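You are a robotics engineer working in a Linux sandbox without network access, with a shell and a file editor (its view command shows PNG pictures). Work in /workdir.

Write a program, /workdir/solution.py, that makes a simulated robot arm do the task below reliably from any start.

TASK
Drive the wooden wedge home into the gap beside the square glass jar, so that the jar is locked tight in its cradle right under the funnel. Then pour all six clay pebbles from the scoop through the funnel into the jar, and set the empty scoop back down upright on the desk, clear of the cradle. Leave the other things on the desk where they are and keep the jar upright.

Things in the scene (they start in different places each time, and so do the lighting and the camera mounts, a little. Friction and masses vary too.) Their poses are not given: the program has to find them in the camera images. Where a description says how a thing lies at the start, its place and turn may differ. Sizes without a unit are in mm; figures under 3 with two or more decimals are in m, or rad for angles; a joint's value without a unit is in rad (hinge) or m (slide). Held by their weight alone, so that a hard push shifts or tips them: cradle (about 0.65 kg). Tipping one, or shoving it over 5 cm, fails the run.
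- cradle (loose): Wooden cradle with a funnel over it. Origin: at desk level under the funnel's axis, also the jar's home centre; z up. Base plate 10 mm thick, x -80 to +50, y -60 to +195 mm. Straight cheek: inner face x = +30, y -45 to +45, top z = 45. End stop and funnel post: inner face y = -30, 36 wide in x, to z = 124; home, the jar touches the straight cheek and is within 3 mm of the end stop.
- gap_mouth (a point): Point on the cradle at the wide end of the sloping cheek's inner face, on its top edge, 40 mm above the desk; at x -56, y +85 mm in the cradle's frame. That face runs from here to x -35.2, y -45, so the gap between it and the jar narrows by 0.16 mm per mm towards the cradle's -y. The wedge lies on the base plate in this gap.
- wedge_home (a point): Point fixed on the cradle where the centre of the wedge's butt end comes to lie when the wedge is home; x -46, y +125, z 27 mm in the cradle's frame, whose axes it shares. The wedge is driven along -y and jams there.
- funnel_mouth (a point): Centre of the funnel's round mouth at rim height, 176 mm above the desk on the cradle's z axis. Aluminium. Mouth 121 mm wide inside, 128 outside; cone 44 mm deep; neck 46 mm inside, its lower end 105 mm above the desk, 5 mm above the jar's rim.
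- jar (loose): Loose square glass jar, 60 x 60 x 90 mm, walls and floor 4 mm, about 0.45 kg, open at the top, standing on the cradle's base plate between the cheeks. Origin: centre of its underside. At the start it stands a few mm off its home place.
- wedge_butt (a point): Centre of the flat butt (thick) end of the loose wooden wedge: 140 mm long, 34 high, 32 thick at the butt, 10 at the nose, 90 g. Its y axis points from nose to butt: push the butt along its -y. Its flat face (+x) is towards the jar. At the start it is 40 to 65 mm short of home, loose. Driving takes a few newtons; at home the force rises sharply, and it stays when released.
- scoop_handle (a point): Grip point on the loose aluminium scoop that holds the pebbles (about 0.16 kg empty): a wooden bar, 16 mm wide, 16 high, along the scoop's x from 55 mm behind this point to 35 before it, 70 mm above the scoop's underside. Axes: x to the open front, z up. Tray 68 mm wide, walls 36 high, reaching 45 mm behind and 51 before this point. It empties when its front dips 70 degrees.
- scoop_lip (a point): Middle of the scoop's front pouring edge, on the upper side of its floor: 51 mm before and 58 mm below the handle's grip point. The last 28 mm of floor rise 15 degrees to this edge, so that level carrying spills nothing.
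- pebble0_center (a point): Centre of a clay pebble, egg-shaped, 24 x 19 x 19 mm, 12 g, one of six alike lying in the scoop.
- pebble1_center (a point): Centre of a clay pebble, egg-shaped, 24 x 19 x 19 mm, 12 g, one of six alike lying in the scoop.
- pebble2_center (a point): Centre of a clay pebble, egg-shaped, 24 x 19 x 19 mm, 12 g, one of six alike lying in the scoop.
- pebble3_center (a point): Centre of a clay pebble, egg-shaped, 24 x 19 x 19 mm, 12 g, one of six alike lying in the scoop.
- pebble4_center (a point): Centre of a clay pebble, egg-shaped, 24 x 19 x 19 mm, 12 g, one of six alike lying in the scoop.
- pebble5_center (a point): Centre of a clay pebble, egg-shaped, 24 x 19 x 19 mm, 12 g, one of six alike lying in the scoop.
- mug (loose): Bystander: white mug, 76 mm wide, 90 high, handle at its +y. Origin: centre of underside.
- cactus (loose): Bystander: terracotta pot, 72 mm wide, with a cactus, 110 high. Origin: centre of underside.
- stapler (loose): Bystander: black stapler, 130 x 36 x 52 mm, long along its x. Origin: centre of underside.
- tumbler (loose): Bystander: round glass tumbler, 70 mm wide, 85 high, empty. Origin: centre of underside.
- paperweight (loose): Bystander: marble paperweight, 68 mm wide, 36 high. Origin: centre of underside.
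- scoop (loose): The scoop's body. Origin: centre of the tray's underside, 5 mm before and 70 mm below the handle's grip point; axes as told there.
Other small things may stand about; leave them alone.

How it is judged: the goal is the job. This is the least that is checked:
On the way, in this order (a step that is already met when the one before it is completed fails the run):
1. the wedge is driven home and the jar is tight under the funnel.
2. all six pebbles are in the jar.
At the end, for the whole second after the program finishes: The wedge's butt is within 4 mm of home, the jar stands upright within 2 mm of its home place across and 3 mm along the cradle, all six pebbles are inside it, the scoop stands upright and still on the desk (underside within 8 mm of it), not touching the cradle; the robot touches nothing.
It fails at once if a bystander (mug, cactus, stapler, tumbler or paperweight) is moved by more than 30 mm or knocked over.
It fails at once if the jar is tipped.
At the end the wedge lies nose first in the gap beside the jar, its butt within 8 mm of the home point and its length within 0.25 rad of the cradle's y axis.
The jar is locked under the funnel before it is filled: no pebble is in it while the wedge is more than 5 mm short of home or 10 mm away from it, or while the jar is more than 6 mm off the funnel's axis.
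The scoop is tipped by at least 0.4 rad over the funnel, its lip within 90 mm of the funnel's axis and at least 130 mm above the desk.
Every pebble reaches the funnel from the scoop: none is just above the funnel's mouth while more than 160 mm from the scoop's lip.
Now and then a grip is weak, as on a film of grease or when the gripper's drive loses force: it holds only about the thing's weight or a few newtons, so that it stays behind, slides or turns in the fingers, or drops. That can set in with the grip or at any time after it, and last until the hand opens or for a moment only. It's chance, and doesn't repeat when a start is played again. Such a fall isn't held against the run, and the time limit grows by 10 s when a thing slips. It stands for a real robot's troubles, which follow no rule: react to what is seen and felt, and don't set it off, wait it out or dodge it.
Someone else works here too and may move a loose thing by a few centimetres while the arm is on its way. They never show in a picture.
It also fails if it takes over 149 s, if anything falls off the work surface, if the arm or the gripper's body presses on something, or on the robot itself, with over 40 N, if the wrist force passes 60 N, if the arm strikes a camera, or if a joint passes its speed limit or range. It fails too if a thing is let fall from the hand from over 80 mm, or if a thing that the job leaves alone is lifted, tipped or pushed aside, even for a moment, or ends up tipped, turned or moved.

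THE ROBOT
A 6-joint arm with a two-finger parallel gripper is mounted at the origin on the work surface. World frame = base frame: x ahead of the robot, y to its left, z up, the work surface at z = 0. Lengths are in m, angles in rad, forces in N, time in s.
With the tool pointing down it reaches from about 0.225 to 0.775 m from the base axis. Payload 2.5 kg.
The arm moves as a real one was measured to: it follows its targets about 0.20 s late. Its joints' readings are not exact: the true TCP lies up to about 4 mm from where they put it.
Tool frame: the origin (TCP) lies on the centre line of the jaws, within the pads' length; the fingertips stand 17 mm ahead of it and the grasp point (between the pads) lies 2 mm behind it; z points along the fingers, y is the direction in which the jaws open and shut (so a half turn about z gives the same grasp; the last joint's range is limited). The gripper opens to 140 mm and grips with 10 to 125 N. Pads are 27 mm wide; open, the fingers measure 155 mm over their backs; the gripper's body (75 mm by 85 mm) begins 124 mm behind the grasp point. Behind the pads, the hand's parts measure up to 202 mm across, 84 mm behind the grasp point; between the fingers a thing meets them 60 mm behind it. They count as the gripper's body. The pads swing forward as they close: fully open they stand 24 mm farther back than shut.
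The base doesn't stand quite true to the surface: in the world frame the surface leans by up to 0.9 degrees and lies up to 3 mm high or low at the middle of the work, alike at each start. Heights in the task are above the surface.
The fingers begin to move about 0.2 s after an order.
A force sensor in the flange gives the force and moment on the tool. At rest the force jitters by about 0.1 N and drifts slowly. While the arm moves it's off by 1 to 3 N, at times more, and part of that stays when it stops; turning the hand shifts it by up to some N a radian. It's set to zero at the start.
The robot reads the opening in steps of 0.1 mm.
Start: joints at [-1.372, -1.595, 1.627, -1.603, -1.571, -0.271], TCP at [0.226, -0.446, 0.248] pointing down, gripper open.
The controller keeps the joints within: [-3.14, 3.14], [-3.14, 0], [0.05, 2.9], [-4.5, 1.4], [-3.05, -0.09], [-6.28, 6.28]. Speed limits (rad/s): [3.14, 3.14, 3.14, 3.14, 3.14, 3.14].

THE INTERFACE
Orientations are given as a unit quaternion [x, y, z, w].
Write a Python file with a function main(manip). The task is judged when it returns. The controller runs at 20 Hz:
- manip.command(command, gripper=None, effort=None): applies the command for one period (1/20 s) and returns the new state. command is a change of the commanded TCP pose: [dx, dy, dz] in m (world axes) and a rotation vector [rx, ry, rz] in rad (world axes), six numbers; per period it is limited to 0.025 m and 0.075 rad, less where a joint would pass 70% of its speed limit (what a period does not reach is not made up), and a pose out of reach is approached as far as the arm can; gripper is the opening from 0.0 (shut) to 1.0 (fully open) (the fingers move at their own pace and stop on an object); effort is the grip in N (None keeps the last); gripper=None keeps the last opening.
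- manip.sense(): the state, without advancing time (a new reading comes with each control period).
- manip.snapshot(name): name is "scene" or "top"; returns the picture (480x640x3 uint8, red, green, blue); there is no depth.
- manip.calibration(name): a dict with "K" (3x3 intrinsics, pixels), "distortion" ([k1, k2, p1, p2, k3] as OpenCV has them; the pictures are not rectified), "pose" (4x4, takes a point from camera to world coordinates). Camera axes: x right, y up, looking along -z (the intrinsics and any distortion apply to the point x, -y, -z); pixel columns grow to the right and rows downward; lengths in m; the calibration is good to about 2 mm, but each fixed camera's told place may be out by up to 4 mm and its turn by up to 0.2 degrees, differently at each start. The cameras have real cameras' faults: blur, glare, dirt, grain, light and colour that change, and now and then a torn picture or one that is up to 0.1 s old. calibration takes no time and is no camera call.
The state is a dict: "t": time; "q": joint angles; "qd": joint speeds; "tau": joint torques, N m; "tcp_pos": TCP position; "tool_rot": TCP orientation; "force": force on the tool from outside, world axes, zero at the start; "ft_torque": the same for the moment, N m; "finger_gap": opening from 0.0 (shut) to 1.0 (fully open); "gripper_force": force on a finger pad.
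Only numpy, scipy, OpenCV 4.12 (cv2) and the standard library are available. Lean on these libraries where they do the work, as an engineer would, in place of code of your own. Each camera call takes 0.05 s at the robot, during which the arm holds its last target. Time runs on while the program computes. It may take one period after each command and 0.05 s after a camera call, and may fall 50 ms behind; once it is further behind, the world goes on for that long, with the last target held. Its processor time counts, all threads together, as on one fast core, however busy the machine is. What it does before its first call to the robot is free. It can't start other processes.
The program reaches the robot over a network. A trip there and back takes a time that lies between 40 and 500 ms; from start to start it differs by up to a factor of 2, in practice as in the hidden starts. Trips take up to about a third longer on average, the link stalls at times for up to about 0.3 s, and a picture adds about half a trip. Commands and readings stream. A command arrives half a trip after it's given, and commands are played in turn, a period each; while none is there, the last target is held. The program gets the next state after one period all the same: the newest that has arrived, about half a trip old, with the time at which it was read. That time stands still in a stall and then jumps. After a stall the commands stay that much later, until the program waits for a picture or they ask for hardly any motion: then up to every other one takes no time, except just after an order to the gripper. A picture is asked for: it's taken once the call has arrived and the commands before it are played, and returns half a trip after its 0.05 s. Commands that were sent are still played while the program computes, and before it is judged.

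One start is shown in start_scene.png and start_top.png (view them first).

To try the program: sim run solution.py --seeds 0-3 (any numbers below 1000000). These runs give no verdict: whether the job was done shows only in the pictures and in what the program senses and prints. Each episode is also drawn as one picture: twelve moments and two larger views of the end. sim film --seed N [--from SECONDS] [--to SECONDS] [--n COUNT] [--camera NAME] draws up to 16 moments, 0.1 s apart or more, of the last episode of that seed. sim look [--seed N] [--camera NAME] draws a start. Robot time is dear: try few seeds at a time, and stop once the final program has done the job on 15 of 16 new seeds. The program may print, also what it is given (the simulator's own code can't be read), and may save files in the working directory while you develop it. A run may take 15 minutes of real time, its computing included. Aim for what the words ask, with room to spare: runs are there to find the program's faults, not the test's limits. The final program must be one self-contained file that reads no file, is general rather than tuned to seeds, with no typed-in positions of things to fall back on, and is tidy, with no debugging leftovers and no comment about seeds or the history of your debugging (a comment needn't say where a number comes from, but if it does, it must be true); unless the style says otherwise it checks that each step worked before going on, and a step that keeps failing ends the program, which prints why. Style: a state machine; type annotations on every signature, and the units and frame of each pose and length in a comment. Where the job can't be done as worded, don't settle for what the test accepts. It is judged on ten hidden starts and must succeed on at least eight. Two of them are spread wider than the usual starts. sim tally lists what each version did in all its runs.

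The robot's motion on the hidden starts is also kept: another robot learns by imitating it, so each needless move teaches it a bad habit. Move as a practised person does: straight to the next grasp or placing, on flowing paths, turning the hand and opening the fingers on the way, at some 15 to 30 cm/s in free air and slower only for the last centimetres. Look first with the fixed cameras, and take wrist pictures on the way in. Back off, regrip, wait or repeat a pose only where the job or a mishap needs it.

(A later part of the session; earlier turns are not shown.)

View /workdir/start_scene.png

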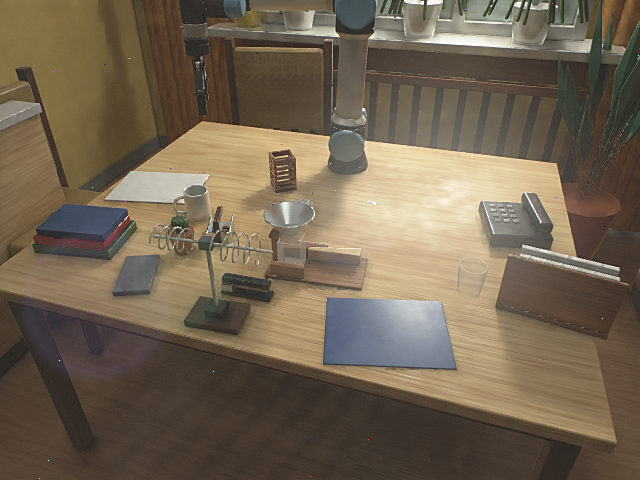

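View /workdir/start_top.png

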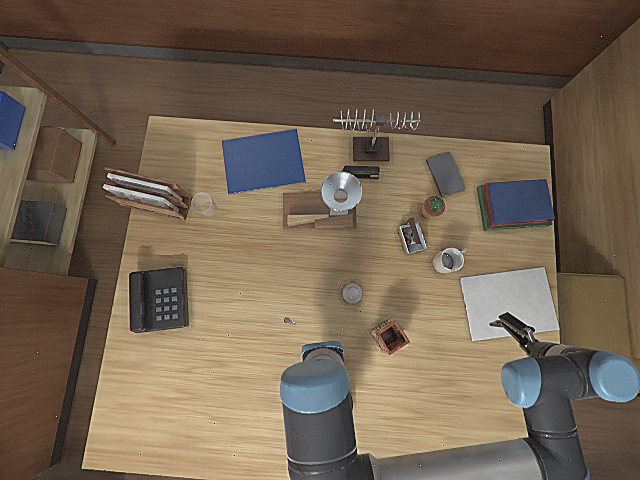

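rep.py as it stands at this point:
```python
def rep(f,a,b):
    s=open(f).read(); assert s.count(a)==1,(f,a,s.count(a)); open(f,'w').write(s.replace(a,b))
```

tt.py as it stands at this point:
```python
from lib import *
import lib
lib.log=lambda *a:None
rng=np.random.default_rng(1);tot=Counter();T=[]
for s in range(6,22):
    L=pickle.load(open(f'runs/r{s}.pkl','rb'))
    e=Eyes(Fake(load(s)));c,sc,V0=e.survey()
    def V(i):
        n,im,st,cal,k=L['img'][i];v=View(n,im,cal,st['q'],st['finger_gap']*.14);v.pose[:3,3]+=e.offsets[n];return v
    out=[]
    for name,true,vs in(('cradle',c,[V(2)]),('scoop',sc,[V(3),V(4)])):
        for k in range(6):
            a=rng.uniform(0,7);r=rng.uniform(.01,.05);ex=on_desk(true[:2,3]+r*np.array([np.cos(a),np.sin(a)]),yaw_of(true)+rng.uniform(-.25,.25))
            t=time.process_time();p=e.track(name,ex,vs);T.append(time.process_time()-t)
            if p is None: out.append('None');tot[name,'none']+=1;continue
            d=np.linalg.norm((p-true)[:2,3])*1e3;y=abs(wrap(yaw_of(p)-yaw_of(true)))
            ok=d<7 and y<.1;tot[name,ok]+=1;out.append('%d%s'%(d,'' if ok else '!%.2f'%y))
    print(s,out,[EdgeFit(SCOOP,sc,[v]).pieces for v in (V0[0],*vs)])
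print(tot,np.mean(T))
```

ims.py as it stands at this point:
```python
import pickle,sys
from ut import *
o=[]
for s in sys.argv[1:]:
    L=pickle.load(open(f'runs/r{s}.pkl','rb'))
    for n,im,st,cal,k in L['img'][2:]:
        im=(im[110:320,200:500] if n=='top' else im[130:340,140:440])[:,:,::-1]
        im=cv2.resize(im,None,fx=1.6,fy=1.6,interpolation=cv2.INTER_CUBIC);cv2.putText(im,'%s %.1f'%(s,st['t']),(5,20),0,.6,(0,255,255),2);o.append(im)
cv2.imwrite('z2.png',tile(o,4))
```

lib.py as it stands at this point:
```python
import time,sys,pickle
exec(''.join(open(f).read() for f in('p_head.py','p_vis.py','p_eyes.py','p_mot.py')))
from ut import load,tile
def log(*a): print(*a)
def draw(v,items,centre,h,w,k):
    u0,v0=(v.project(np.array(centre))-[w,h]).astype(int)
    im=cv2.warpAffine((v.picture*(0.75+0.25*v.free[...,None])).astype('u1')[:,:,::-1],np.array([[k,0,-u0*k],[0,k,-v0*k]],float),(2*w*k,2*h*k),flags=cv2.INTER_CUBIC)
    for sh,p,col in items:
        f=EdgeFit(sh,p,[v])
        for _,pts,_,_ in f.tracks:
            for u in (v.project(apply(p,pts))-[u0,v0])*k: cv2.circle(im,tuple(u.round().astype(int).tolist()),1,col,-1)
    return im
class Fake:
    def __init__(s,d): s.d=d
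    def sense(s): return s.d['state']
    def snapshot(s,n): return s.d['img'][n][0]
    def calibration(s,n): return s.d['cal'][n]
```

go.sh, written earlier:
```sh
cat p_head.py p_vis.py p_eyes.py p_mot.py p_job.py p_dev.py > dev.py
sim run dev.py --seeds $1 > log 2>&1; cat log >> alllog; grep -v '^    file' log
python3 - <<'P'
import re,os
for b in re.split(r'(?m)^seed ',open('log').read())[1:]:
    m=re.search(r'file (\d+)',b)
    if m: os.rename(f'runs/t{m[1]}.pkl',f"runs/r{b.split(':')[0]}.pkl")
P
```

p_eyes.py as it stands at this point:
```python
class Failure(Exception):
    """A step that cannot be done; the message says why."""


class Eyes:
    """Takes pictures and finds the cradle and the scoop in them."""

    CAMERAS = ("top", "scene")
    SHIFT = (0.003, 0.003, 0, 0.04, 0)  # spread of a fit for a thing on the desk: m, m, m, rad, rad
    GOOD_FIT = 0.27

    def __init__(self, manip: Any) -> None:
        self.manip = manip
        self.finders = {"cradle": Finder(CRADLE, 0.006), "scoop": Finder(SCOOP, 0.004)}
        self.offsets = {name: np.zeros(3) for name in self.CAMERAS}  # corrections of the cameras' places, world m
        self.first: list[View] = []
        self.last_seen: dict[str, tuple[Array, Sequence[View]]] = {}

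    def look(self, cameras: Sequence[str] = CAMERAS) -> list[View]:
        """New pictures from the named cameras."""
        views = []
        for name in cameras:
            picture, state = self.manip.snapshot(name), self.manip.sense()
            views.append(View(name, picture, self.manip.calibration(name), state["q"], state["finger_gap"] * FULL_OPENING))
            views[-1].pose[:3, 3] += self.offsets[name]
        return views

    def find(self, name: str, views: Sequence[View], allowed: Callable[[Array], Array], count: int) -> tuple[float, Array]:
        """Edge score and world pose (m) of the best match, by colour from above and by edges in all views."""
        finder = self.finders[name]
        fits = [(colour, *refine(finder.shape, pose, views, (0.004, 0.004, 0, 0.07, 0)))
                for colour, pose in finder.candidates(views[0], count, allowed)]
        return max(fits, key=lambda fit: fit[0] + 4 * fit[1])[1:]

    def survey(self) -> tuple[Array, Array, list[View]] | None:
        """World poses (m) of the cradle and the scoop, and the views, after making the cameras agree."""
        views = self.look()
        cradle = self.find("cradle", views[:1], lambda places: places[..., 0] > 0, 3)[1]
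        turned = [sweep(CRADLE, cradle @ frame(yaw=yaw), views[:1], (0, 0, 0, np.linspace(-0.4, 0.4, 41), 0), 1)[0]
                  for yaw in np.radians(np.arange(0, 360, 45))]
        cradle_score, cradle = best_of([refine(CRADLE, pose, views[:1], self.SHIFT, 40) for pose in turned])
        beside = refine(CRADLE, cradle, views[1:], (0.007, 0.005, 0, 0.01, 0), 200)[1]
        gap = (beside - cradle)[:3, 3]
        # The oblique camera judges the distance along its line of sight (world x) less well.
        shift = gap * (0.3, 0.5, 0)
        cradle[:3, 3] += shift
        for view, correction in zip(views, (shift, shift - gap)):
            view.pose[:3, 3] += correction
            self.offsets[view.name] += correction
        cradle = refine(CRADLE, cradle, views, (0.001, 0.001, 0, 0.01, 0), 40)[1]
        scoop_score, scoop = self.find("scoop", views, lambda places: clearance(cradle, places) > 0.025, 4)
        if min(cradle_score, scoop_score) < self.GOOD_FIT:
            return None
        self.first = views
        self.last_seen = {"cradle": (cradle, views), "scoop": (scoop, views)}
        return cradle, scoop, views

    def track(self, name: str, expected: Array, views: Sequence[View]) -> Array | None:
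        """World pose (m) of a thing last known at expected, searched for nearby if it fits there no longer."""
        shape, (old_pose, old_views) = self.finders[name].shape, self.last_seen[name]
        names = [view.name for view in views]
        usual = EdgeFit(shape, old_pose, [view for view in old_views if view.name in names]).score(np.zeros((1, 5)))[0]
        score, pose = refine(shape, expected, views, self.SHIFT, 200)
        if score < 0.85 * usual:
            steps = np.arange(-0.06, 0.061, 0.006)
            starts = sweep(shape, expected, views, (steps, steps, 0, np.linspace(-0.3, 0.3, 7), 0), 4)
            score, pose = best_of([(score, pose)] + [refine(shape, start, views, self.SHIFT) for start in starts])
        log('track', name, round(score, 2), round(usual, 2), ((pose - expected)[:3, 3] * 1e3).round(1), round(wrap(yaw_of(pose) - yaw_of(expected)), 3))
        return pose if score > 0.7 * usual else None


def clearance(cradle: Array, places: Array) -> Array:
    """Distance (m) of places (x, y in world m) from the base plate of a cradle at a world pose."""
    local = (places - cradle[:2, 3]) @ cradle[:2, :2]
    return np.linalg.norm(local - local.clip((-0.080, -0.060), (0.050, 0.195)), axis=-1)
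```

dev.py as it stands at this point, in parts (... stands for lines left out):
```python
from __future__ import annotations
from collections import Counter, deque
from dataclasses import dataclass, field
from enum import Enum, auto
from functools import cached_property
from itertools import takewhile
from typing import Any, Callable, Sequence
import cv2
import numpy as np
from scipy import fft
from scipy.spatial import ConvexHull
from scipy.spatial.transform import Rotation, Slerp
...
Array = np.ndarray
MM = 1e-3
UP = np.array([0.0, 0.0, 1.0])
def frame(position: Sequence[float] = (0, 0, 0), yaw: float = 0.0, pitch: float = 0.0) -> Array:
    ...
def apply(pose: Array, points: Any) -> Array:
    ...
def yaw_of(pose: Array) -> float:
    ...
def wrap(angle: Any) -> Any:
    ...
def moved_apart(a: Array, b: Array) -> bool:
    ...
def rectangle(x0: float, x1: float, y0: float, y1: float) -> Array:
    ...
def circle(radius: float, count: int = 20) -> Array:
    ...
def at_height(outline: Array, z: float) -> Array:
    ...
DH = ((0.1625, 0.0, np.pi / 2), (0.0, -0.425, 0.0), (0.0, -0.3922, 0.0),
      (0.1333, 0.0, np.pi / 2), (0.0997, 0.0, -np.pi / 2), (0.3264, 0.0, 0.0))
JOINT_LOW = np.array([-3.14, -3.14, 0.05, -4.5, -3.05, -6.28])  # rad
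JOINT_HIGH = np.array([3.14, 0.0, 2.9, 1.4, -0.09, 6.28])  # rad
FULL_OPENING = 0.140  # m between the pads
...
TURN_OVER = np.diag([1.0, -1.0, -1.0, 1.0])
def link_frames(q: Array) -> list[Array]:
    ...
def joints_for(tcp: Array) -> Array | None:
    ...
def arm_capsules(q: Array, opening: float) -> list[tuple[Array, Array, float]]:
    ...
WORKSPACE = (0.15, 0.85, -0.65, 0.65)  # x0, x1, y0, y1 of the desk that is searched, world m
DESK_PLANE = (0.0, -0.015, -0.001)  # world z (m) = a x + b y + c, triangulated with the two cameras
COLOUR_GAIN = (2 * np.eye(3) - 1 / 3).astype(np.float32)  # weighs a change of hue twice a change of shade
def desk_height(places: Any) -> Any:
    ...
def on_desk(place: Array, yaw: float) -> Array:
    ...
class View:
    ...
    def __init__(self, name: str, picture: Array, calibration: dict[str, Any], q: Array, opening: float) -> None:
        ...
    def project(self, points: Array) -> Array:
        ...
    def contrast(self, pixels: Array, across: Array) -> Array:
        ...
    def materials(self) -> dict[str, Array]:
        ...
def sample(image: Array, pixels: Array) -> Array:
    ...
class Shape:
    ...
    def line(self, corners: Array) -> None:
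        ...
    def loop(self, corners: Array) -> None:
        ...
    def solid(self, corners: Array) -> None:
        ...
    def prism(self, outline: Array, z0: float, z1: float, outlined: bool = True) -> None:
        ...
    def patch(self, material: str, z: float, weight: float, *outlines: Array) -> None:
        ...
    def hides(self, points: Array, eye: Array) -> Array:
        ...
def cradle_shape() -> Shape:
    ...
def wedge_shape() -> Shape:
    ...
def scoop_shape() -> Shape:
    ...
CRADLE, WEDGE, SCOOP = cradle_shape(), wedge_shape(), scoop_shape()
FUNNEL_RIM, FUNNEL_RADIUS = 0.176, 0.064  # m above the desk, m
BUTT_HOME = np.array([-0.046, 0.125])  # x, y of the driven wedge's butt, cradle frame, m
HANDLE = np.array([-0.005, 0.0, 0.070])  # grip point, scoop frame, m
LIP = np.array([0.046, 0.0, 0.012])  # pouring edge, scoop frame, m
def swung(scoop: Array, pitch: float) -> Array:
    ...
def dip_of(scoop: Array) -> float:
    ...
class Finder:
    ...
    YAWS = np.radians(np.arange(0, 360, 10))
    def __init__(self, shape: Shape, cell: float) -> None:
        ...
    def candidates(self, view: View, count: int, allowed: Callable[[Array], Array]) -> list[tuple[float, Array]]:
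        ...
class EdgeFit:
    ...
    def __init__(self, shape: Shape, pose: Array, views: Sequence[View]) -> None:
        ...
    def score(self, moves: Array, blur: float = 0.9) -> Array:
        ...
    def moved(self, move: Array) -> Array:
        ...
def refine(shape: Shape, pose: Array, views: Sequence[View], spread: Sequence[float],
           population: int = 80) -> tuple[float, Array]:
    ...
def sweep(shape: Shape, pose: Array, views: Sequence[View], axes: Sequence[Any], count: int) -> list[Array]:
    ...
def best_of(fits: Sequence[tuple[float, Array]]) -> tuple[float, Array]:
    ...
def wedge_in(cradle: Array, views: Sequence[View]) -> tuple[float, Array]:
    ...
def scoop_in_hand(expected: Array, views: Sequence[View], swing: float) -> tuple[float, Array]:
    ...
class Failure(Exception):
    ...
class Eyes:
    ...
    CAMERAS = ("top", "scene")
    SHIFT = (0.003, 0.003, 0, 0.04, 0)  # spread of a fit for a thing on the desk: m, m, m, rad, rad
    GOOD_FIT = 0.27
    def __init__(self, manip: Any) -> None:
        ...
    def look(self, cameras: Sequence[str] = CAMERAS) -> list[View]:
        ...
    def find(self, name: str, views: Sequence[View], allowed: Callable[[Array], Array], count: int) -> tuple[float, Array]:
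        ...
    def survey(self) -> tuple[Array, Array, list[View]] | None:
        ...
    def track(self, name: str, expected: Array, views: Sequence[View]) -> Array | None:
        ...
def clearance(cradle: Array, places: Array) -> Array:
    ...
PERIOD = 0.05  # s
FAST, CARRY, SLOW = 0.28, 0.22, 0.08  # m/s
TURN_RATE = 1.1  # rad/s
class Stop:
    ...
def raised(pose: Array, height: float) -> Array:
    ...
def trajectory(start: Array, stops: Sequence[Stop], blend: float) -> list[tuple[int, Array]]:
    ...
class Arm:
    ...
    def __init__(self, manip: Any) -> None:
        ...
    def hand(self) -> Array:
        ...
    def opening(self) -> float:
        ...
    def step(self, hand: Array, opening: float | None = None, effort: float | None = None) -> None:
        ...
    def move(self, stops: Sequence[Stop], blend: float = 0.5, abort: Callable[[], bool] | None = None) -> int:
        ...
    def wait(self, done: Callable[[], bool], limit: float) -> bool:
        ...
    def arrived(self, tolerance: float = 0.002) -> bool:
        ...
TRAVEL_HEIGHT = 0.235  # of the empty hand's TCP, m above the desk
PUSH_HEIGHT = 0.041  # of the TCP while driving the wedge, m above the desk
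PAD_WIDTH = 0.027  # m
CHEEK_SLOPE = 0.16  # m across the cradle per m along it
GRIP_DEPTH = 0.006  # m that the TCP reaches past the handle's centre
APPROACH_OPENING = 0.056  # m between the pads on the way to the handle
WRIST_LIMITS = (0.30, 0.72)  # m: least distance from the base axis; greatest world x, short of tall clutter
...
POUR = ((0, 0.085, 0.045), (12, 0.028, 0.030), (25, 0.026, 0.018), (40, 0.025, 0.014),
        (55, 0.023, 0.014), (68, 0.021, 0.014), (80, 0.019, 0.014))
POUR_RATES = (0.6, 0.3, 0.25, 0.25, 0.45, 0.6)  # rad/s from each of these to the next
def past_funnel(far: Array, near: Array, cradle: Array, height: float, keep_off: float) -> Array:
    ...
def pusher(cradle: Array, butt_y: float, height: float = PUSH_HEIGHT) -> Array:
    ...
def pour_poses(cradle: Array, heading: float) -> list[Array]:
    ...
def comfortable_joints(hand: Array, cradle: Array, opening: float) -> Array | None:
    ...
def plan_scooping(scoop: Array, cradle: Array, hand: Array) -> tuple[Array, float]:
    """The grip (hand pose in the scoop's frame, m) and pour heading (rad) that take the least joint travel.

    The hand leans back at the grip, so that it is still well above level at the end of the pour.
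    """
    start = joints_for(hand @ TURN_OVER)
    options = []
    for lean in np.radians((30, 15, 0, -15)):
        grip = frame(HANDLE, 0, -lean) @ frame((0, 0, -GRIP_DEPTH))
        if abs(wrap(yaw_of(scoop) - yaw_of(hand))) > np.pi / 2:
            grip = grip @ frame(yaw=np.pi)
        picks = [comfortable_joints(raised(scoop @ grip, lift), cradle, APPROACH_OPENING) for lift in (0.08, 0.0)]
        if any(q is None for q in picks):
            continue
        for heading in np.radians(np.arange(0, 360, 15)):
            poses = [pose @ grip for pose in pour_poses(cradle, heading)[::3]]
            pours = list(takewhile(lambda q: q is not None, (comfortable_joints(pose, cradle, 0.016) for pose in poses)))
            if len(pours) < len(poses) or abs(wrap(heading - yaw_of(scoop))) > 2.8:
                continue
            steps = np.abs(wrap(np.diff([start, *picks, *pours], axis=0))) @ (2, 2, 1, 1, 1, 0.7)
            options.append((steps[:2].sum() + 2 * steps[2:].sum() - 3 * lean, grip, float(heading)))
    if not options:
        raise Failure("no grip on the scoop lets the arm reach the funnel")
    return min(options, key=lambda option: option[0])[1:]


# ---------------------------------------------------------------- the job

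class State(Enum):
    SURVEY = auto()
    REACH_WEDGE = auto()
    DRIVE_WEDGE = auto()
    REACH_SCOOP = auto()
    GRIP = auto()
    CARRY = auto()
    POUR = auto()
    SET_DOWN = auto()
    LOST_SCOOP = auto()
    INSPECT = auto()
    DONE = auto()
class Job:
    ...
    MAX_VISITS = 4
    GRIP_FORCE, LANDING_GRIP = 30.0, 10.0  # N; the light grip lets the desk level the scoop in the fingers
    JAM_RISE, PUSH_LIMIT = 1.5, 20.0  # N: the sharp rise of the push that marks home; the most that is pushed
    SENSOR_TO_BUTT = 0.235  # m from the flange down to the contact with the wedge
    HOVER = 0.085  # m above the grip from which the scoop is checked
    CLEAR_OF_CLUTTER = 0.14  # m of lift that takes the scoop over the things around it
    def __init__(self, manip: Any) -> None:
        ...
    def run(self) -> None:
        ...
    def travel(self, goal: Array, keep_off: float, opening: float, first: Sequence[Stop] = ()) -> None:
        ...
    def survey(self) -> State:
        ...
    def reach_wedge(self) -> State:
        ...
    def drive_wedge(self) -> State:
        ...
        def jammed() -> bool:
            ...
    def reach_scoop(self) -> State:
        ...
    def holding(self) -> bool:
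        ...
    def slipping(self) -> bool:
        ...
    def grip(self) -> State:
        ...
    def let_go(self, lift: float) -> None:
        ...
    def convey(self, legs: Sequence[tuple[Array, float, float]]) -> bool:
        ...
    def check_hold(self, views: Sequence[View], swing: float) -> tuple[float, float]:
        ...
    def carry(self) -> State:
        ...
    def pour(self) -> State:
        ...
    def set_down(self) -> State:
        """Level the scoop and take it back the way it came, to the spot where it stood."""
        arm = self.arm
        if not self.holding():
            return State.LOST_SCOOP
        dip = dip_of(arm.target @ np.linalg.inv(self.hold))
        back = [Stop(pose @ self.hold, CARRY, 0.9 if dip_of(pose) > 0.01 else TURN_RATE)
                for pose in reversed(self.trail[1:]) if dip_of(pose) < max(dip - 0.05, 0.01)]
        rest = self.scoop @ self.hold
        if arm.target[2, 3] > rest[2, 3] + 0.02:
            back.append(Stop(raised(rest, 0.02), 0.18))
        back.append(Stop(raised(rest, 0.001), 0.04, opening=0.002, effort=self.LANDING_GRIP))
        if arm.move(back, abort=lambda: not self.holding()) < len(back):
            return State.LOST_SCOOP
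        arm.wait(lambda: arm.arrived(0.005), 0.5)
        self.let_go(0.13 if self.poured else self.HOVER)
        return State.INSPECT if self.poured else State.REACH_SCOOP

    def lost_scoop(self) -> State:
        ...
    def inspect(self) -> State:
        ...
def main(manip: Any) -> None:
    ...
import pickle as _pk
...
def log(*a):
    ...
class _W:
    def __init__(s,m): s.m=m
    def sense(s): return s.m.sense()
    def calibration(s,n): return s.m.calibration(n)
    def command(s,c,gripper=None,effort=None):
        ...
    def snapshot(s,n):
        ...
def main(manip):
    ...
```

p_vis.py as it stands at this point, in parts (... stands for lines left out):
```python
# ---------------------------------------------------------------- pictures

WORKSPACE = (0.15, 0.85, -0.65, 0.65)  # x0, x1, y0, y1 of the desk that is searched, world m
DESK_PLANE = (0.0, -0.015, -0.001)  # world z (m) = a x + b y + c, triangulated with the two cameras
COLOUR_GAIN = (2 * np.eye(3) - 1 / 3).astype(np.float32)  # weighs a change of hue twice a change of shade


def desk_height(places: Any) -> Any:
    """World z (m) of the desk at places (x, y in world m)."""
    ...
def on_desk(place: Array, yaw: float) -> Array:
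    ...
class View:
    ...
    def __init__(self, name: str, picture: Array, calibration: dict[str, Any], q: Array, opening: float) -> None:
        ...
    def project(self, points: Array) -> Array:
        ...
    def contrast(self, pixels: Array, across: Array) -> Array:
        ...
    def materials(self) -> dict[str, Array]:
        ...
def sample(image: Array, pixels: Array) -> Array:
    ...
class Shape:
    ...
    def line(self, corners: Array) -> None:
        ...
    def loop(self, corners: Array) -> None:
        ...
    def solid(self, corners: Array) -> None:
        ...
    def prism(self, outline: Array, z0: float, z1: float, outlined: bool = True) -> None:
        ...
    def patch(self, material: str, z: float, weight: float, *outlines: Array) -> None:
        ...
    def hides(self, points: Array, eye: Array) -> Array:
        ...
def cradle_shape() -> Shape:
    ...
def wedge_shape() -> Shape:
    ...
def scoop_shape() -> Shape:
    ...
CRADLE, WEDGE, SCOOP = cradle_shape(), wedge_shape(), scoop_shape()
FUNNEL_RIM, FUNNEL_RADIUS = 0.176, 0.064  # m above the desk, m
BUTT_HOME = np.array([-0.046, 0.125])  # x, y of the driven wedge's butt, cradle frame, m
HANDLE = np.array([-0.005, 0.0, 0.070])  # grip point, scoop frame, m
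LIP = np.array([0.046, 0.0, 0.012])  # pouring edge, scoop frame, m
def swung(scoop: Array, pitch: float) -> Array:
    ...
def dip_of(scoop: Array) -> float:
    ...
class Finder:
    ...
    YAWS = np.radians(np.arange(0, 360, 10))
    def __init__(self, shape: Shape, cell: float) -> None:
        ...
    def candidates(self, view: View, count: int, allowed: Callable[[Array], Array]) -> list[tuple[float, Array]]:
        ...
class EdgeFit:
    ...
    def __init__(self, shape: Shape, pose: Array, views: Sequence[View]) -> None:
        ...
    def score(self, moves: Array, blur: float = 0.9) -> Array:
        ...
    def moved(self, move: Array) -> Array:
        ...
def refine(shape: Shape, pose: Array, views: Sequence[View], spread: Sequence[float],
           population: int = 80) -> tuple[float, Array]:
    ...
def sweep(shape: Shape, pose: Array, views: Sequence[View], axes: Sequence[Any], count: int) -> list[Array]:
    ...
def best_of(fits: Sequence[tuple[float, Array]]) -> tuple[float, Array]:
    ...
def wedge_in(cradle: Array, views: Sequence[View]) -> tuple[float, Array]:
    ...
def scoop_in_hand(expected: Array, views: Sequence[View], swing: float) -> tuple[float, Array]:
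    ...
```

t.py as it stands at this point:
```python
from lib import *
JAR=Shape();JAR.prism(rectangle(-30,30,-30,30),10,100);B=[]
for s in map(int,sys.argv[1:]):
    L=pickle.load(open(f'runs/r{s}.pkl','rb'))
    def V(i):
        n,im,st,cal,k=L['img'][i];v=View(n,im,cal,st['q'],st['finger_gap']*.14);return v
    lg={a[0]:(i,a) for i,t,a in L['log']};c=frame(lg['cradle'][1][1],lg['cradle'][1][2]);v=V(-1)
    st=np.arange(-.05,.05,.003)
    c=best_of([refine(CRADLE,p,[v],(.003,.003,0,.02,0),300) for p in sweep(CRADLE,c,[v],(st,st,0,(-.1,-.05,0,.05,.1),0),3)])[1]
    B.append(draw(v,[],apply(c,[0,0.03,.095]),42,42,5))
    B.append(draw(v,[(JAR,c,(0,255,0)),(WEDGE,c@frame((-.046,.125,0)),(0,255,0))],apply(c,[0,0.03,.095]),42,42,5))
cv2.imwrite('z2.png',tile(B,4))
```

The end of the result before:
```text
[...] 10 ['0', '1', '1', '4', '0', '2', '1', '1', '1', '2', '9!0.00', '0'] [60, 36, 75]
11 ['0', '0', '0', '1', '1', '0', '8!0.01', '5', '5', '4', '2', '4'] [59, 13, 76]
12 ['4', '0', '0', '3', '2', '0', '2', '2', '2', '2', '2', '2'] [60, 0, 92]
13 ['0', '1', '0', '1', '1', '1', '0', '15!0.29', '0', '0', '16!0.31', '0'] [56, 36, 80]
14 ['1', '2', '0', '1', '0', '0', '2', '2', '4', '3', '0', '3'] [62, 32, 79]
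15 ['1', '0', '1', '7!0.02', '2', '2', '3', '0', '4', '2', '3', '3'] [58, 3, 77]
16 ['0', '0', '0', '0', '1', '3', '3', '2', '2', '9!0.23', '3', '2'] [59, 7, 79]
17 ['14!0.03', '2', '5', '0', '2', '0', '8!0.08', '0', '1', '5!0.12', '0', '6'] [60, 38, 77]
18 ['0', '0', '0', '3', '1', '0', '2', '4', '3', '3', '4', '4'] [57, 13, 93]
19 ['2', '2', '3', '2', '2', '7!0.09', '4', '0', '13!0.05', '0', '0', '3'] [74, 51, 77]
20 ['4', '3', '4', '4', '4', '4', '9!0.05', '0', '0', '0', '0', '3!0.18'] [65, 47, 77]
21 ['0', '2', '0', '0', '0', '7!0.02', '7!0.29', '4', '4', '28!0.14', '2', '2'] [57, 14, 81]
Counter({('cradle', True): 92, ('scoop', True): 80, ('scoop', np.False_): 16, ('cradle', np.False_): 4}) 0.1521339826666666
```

```bash
cd /workdir; python3 - <<'E'
from rep import rep
rep('p_eyes.py',"""np.linspace(-0.3, 0.3, 7), 0), 4)
            score, pose = best_of([(score, pose)] + [refine(shape, start, views, self.SHIFT) for start in starts])
""","""np.linspace(-0.3, 0.3, 7), 0), 5)
            fits = [refine(shape, start, views, self.SHIFT, 50)[1] for start in starts]
            score, pose = best_of([(score, pose)] + [refine(shape, fit, views, self.SHIFT, 100) for fit in fits])
""")
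rep('p_eyes.py',"score < 0.85 * usual","score < 0.88 * usual")
E
OMP_NUM_THREADS=1 python3 tt.py | tail -1
cp p_dev.py p_dev0.py
cat >> p_dev.py <<'E'
_cmd=_W.command;_F={}
def _c(s,c,gripper=None,effort=None):
    names=[a[0] for _,_,a in _L['log']]
    if names.count('CARRY')==1 and 'POUR' not in names and 'LOST_SCOOP' not in names and 'SET_DOWN' not in names:
        k=len(_L['st'])-[i for i,_,a in _L['log'] if a[0]=='CARRY'][0]
        if k==38: gripper=0.17
        if k==44: gripper=0.0
    if 'POUR' in names and names[-1]=='SET_DOWN' and _F.setdefault('n',0)<20:
        _F['n']+=1;c=np.array(c);c[2]-=.0005*(_F['n']>0)
    return _cmd(s,c,gripper,effort)
_W.command=_c
E
bash go.sh 22-24; cp p_dev0.py p_dev.py; python3 ims.py 22 23 24
```

View /workdir/z2.png

```text
Counter({('cradle', True): 93, ('scoop', True): 89, ('scoop', np.False_): 7, ('cradle', np.False_): 3}) 0.23957387755729145
seed 22: stopped at 47.21 s: the force at the wrist passed 60 N (47.21 s, 1.43 s of it while the program computed)
  peaks (forces smoothed over 0.04 s; joint_speed as a share of its limit): {'wrist_N': 60.0, 'joint_speed': 0.44}
    0.0 SURVEY
    1.6 cradle [ 0.48   0.211 -0.004] 0.09 scoop [ 0.509 -0.282  0.003] -2.32 butt 0.1793
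    1.6 REACH_WEDGE
    6.5 track cradle 0.51 0.51 [-0.3  0.3  0. ] 0.002
    6.5 DRIVE_WEDGE
    10.1 jam True -0.0106 4.5
    10.1 REACH_SCOOP
    10.2 plan 30 300
    15.5 track cradle 0.52 0.53 [ 1.5 -5.   0. ] 0.019
    15.5 track scoop 0.35 0.38 [3.4 1.1 0. ] 0.007
    15.5 butt 0.125
    15.5 GRIP
    17.4 CARRY
    20.2 SET_DOWN
    20.2 LOST_SCOOP
    The scoop slipped out of the fingers
    20.8 SURVEY
    25.5 cradle [ 0.481  0.206 -0.004] 0.11 scoop [ 0.512 -0.061 -0.   ] -1.73 butt 0.1247
    25.5 REACH_SCOOP
    25.5 plan 15 300
    29.4 track cradle 0.52 0.52 [-0.3  0.   0. ] -0.001
    29.4 track scoop 0.49 0.48 [-6.  -1.4  0. ] -0.012
    29.4 butt 0.1254
    29.6 GRIP
    31.4 CARRY
    35.4 track cradle 0.5 0.49 [0.2 0.2 0. ] -0.0
    35.5 hold 0.51 [  1.5 -11.2   3.9] 2.9
    35.5 POUR
    41.2 hold 0.48 [-4.7  4.8  3. ] -9.5
    41.2 SET_DOWN
seed 23: ran (28.97 s, 1.24 s of it while the program computed)
  peaks (forces smoothed over 0.04 s; joint_speed as a share of its limit): {'wrist_N': 3.48, 'joint_speed': 0.68}
    0.0 SURVEY
    1.5 cradle [ 0.536  0.185 -0.004] -0.23 scoop [ 0.455 -0.095  0.   ] -1.57 butt 0.1774
    1.5 REACH_WEDGE
    6.1 track cradle 0.49 0.5 [1.7 3.2 0. ] -0.002
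    6.1 DRIVE_WEDGE
    9.4 jam True -0.0086 3.6
    9.4 REACH_SCOOP
    9.5 plan 30 300
    13.8 track cradle 0.51 0.52 [-0.5 -3.6  0. ] -0.01
    13.8 track scoop 0.51 0.51 [-2.1  0.9  0. ] 0.049
    13.9 butt 0.1221
    13.9 GRIP
    15.6 CARRY
    18.2 SET_DOWN
    18.2 LOST_SCOOP
    The scoop slipped out of the fingers
    18.8 SURVEY
    23.5 cradle [ 0.537  0.18  -0.004] -0.21 scoop [ 0.239  0.07  -0.002] -1.82 butt 0.1245
    23.5 REACH_SCOOP
    23.5 plan 30 300
    27.3 track cradle 0.53 0.52 [0.  0.5 0. ] -0.003
    27.5 track scoop 0.39 0.43 [-71.4 -24.1   0. ] 0.492
    27.5 butt 0.1229
    Stopped: no grip on the scoop lets the arm reach the funnel
seed 24: stopped at 28.12 s: the force at the wrist passed 60 N (28.12 s, 1.11 s of it while the program computed)
  peaks (forces smoothed over 0.04 s; joint_speed as a share of its limit): {'wrist_N': 60.18, 'joint_speed': 0.51}
    0.0 SURVEY
    1.4 cradle [ 0.47   0.167 -0.004] 0.01 scoop [ 0.407 -0.27   0.003] -2.95 butt 0.1869
    1.4 REACH_WEDGE
    5.8 track cradle 0.48 0.47 [-2.5  1.1  0. ] -0.013
    5.8 DRIVE_WEDGE
    9.6 jam True -0.0113 4.4
    9.6 REACH_SCOOP
    9.6 plan 30 105
    14.2 track cradle 0.52 0.52 [ 1.1 -3.8  0. ] 0.022
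    14.2 track scoop 0.49 0.5 [0.9 1.3 0. ] 0.01
    14.3 butt 0.1258
    14.3 GRIP
    16.0 CARRY
    18.5 SET_DOWN
    18.5 LOST_SCOOP
    The scoop slipped out of the fingers
    19.1 SURVEY
    24.5 cradle [ 0.471  0.163 -0.003] 0.03 scoop [ 0.861 -0.113  0.001] -0.27 butt 0.1262
    24.5 REACH_SCOOP
    24.6 plan 30 105
3 run
```

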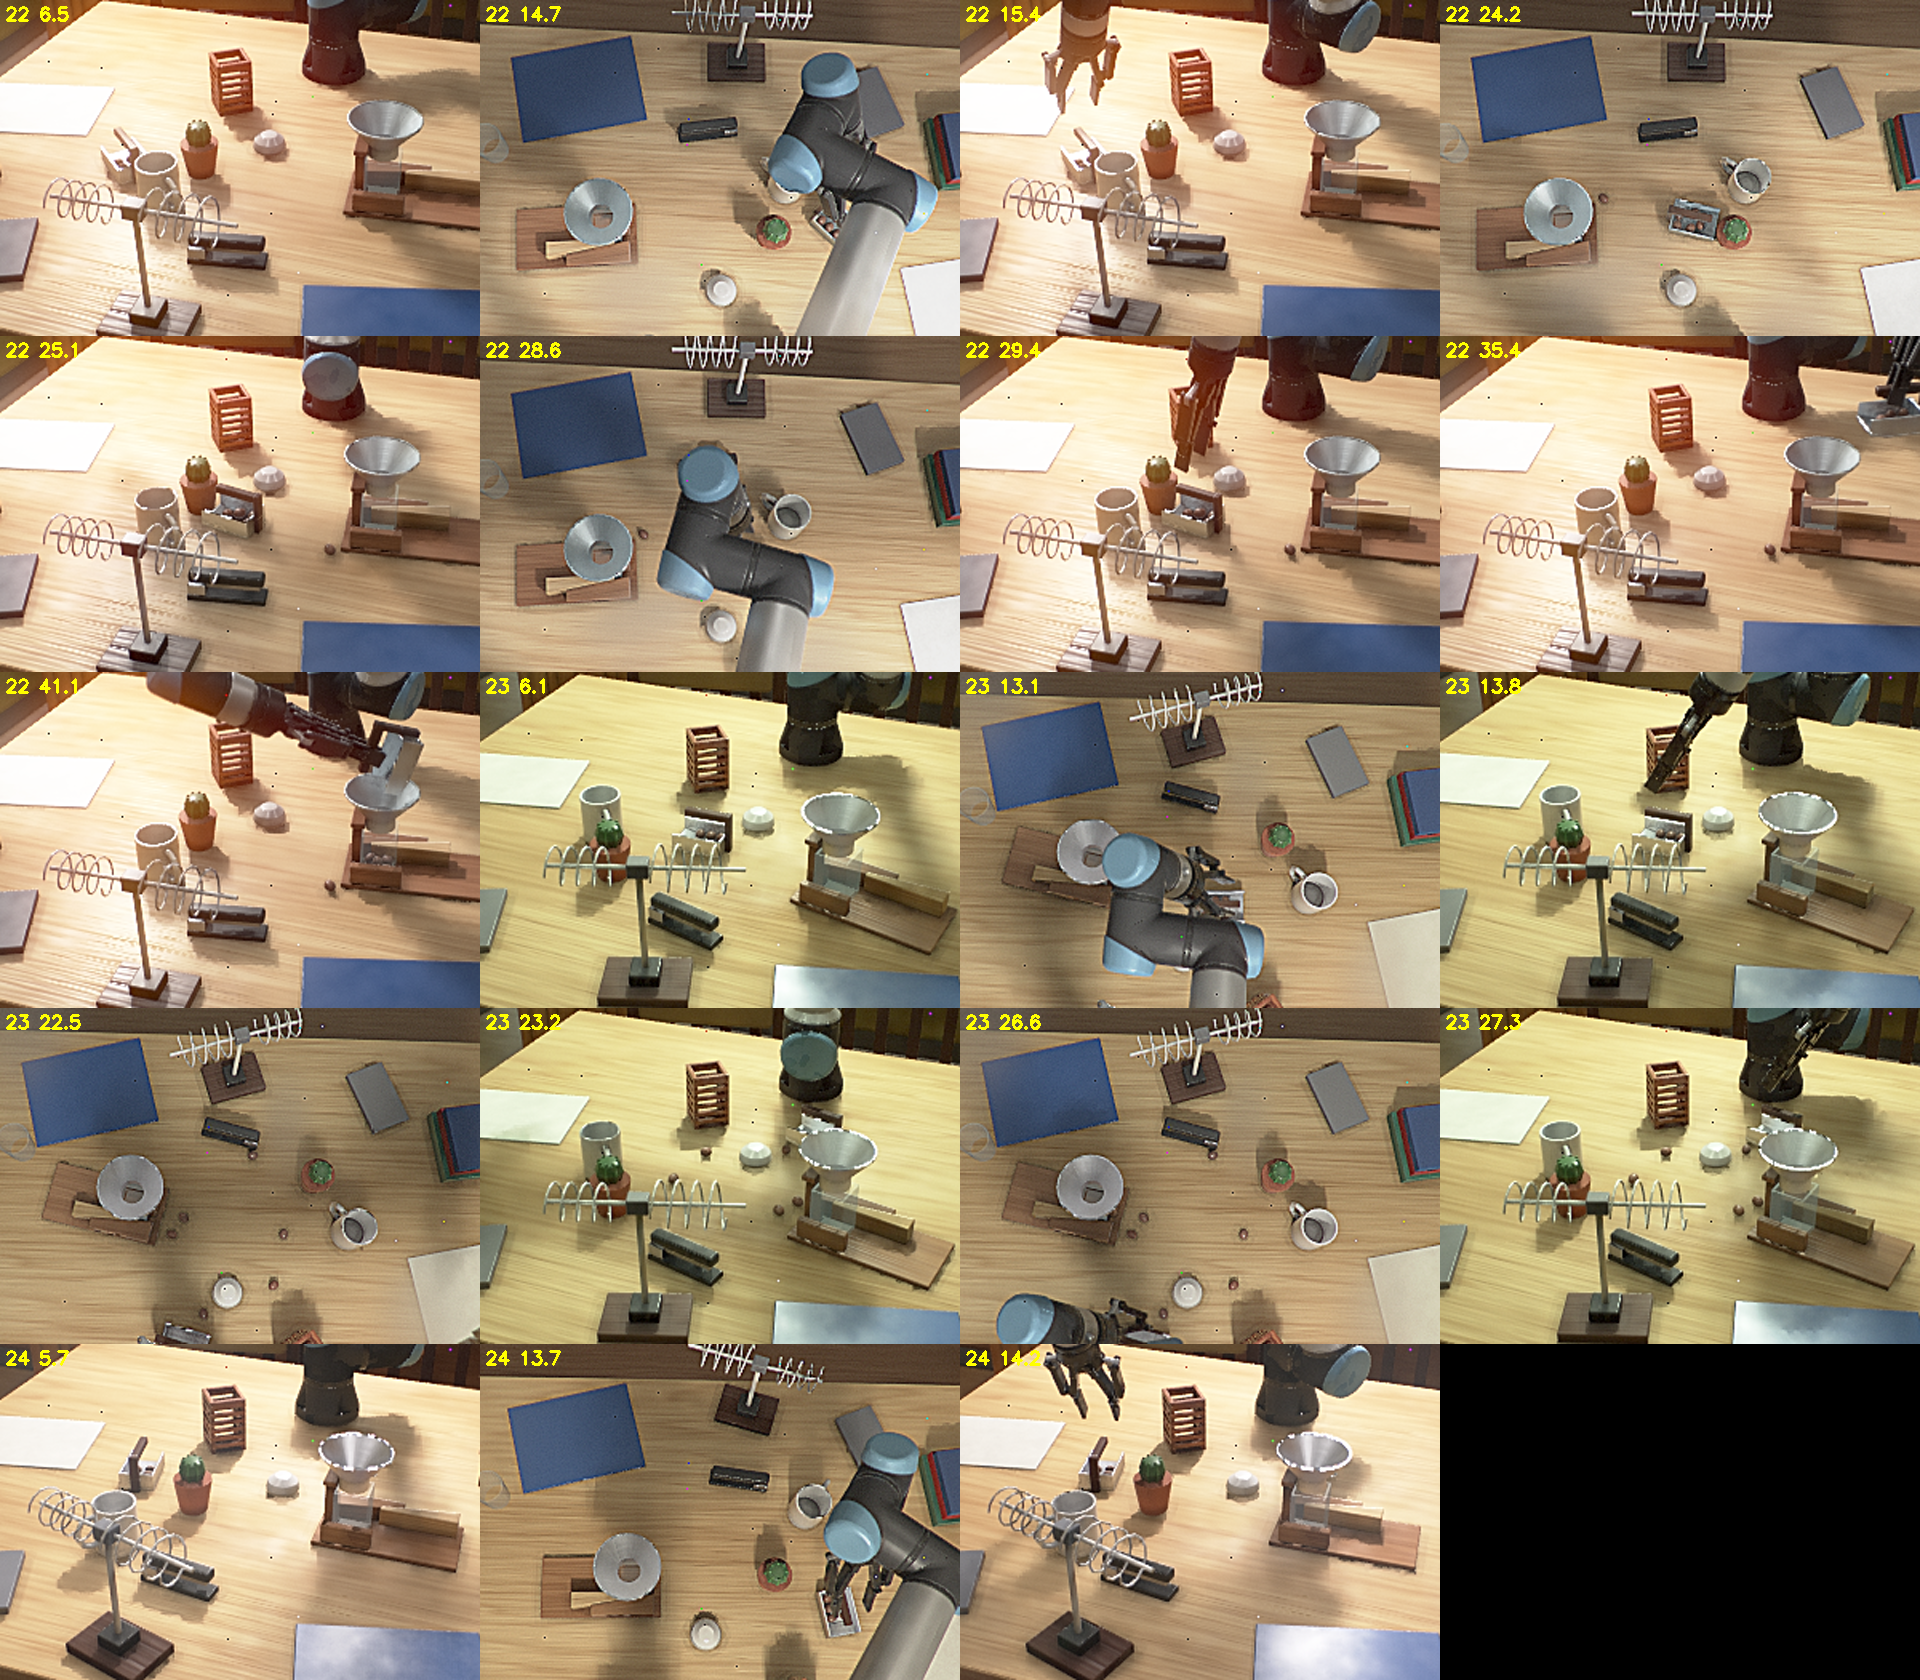

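```bash
cd /workdir; python3 - <<'E'
from rep import rep
rep('p_vis.py',"WORKSPACE = (0.15, 0.85, -0.65, 0.65)","WORKSPACE = (0.15, 0.78, -0.65, 0.65)")
open('p_vis.py','a').write('''def redness_at(view: View, points: Array) -> float:
    """Mean log ratio of red to green at world points (m)."""
    colours = sample(view.log, view.project(points[None]))[0]
    return float(np.mean(colours[:, 0] - colours[:, 1]))


def clay_in(cradle: Array, view: View) -> Array:
    """How much redder than the funnel's wall the jar's bottom and the funnel's throat look from the side."""
    disc = np.vstack([circle(0.008, 6), circle(0.016, 12)])
    wall = redness_at(view, apply(cradle, at_height(circle(0.035), 0.176)))
    return np.array([redness_at(view, apply(cradle, at_height(disc, z))) - wall for z in (0.032, 0.148)])


def strays(before: View, after: View, ignored: Sequence[tuple[Shape, Array]]) -> int:
    """How many pebble-sized reddish spots are new on the desk, outside the ignored (shape, world pose in m)."""
    def spots(view: View) -> Array:
        clay = 3 * view.log[..., 0] - 4 * view.log[..., 1]
        return cv2.morphologyEx(cv2.GaussianBlur(clay, (0, 0), 1.5), cv2.MORPH_TOPHAT, np.ones((13, 13)))

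    x0, x1, y0, y1 = WORKSPACE
    region = np.zeros_like(after.free)
    cv2.fillConvexPoly(region, after.project(at_height(rectangle(x0, x1, y0, y1), 0)).astype(np.int32), 1)
    for shape, pose in ignored:
        outline = cv2.convexHull(after.project(apply(pose, np.vstack(shape.edges))))
        cv2.fillConvexPoly(region, outline.astype(np.int32), 0)
    region &= cv2.erode(before.free & after.free, np.ones((15, 15)))
    new = (spots(after) - cv2.dilate(spots(before), np.ones((3, 3)))) * cv2.erode(region, np.ones((7, 7)))
    DBG.append(new)
    areas = cv2.connectedComponentsWithStats((new > 0.4).astype(np.uint8))[2][1:, cv2.CC_STAT_AREA]
    return int(np.sum((areas >= 8) & (areas <= 90)))


''')
E
cat > t.py <<'E'
from lib import *
import lib
lib.log=lambda *a:None
lib.DBG=[];A=[]
for s in range(3,24):
    L=pickle.load(open(f'runs/r{s}.pkl','rb'))
    e=Eyes(Fake(load(s)));c,sc,V0=e.survey()
    def V(i):
        n,im,st,cal,k=L['img'][i];v=View(n,im,cal,st['q'],st['finger_gap']*.14);v.pose[:3,3]+=e.offsets[n];return v
    vs=[V(-2),V(-1)] if s<22 else [V(5),V(6)]
    c2=e.track('cradle',c,vs);s2=e.track('scoop',sc,vs) if s<22 else e.find('scoop',vs,lambda p:p[...,0]>0,4)[1]
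    n=strays(V0[0],vs[0],[(CRADLE,c),(CRADLE,c2),(SCOOP,s2)])
    col=e.finders['scoop'].candidates(V0[0],1,lambda p:clearance(c,p)>.025)[0][0]
    fs=[(round(a,2),round(refine(SCOOP,p,V0,(.004,.004,0,.07,0))[0],2)) for a,p in e.finders['scoop'].candidates(V0[0],2,lambda p:(clearance(c,p)>.025)&(np.linalg.norm(p-sc[:2,3],axis=-1)>.08))]
    print(s,n,lib.DBG[-1].max().round(2),(clay_in(c2,vs[1])-clay_in(c,V0[1])).round(3),clay_in(c2,vs[1]).round(2),'true',round(col,2),round(refine(SCOOP,sc,V0,e.SHIFT)[0],2),'false',fs)
    if s>=20: A+=[vs[0].picture[100:350,150:500,::-1],cv2.cvtColor((lib.DBG[-1][100:350,150:500]*400).clip(0,255).astype('u1'),8)]
cv2.imwrite('z.png',tile(A,4))
E
OMP_NUM_THREADS=1 python3 t.py
```

View /workdir/z.png

```text
3 0 0.24 [ 0.087 -0.003] [-0.04 -0.06] true 1.72 0.44 false [(1.72, 0.35), (1.51, 0.33)]
4 0 0.13 [ 0.056 -0.005] [ 0.   -0.02] true 1.71 0.42 false [(1.14, 0.37), (1.14, 0.37)]
5 0 0.13 [0.096 0.013] [0.17 0.04] true 1.88 0.46 false [(1.44, 0.36), (1.37, 0.33)]
6 0 0.61 [0.086 0.004] [0.1 0. ] true 1.82 0.46 false [(1.22, 0.34), (1.22, 0.36)]
7 0 0.36 [ 0.074 -0.004] [ 0.06 -0.  ] true 1.98 0.46 false [(1.17, 0.34), (1.15, 0.32)]
8 0 0.52 [0.067 0.003] [ 0.11 -0.02] true 2.18 0.48 false [(1.19, 0.37), (1.18, 0.4)]
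9 0 0.47 [0.072 0.003] [0.09 0.  ] true 1.59 0.46 false [(1.18, 0.39), (1.11, 0.28)]
10 0 0.21 [0.038 0.003] [ 0.05 -0.02] true 1.98 0.49 false [(1.25, 0.35), (1.21, 0.34)]
11 1 0.51 [0.076 0.003] [ 0.09 -0.  ] true 1.06 0.43 false [(1.01, 0.33), (0.99, 0.36)]
12 0 0.16 [ 0.032 -0.004] [0.06 0.  ] true 2.06 0.47 false [(1.34, 0.31), (1.26, 0.29)]
13 0 0.36 [ 0.093 -0.002] [0.14 0.  ] true 1.4 0.43 false [(1.1, 0.33), (1.03, 0.37)]
14 0 0.18 [ 0.093 -0.005] [ 0.14 -0.01] true 1.83 0.46 false [(1.16, 0.37), (1.14, 0.27)]
15 0 0.16 [ 0.031 -0.003] [0.07 0.  ] true 1.79 0.44 false [(1.31, 0.26), (1.25, 0.35)]
16 0 0.37 [0.005 0.004] [0.08 0.01] true 1.81 0.42 false [(1.4, 0.36), (1.25, 0.26)]
17 0 0.44 [0.074 0.001] [0.09 0.  ] true 1.91 0.43 false [(1.15, 0.27), (1.1, 0.33)]
18 0 0.29 [ 0.046 -0.   ] [ 0.08 -0.01] true 1.81 0.47 false [(1.37, 0.31), (1.37, 0.35)]
19 0 0.16 [0.079 0.003] [ 0.09 -0.01] true 2.0 0.46 false [(1.17, 0.33), (1.16, 0.35)]
20 0 0.46 [0.092 0.004] [ 0.07 -0.02] true 1.64 0.44 false [(1.21, 0.35), (1.18, 0.36)]
21 2 0.54 [-0.011 -0.005] [-0.06 -0.01] true 2.02 0.42 false [(1.18, 0.36), (1.14, 0.37)]
22 1 0.62 [0.036 0.002] [ 0.08 -0.01] true 2.2 0.38 false [(1.08, 0.34), (1.07, 0.32)]
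23 5 0.92 [0.021 0.002] [ 0.02 -0.01] true 1.71 0.51 false [(1.17, 0.34), (1.15, 0.39)]
```

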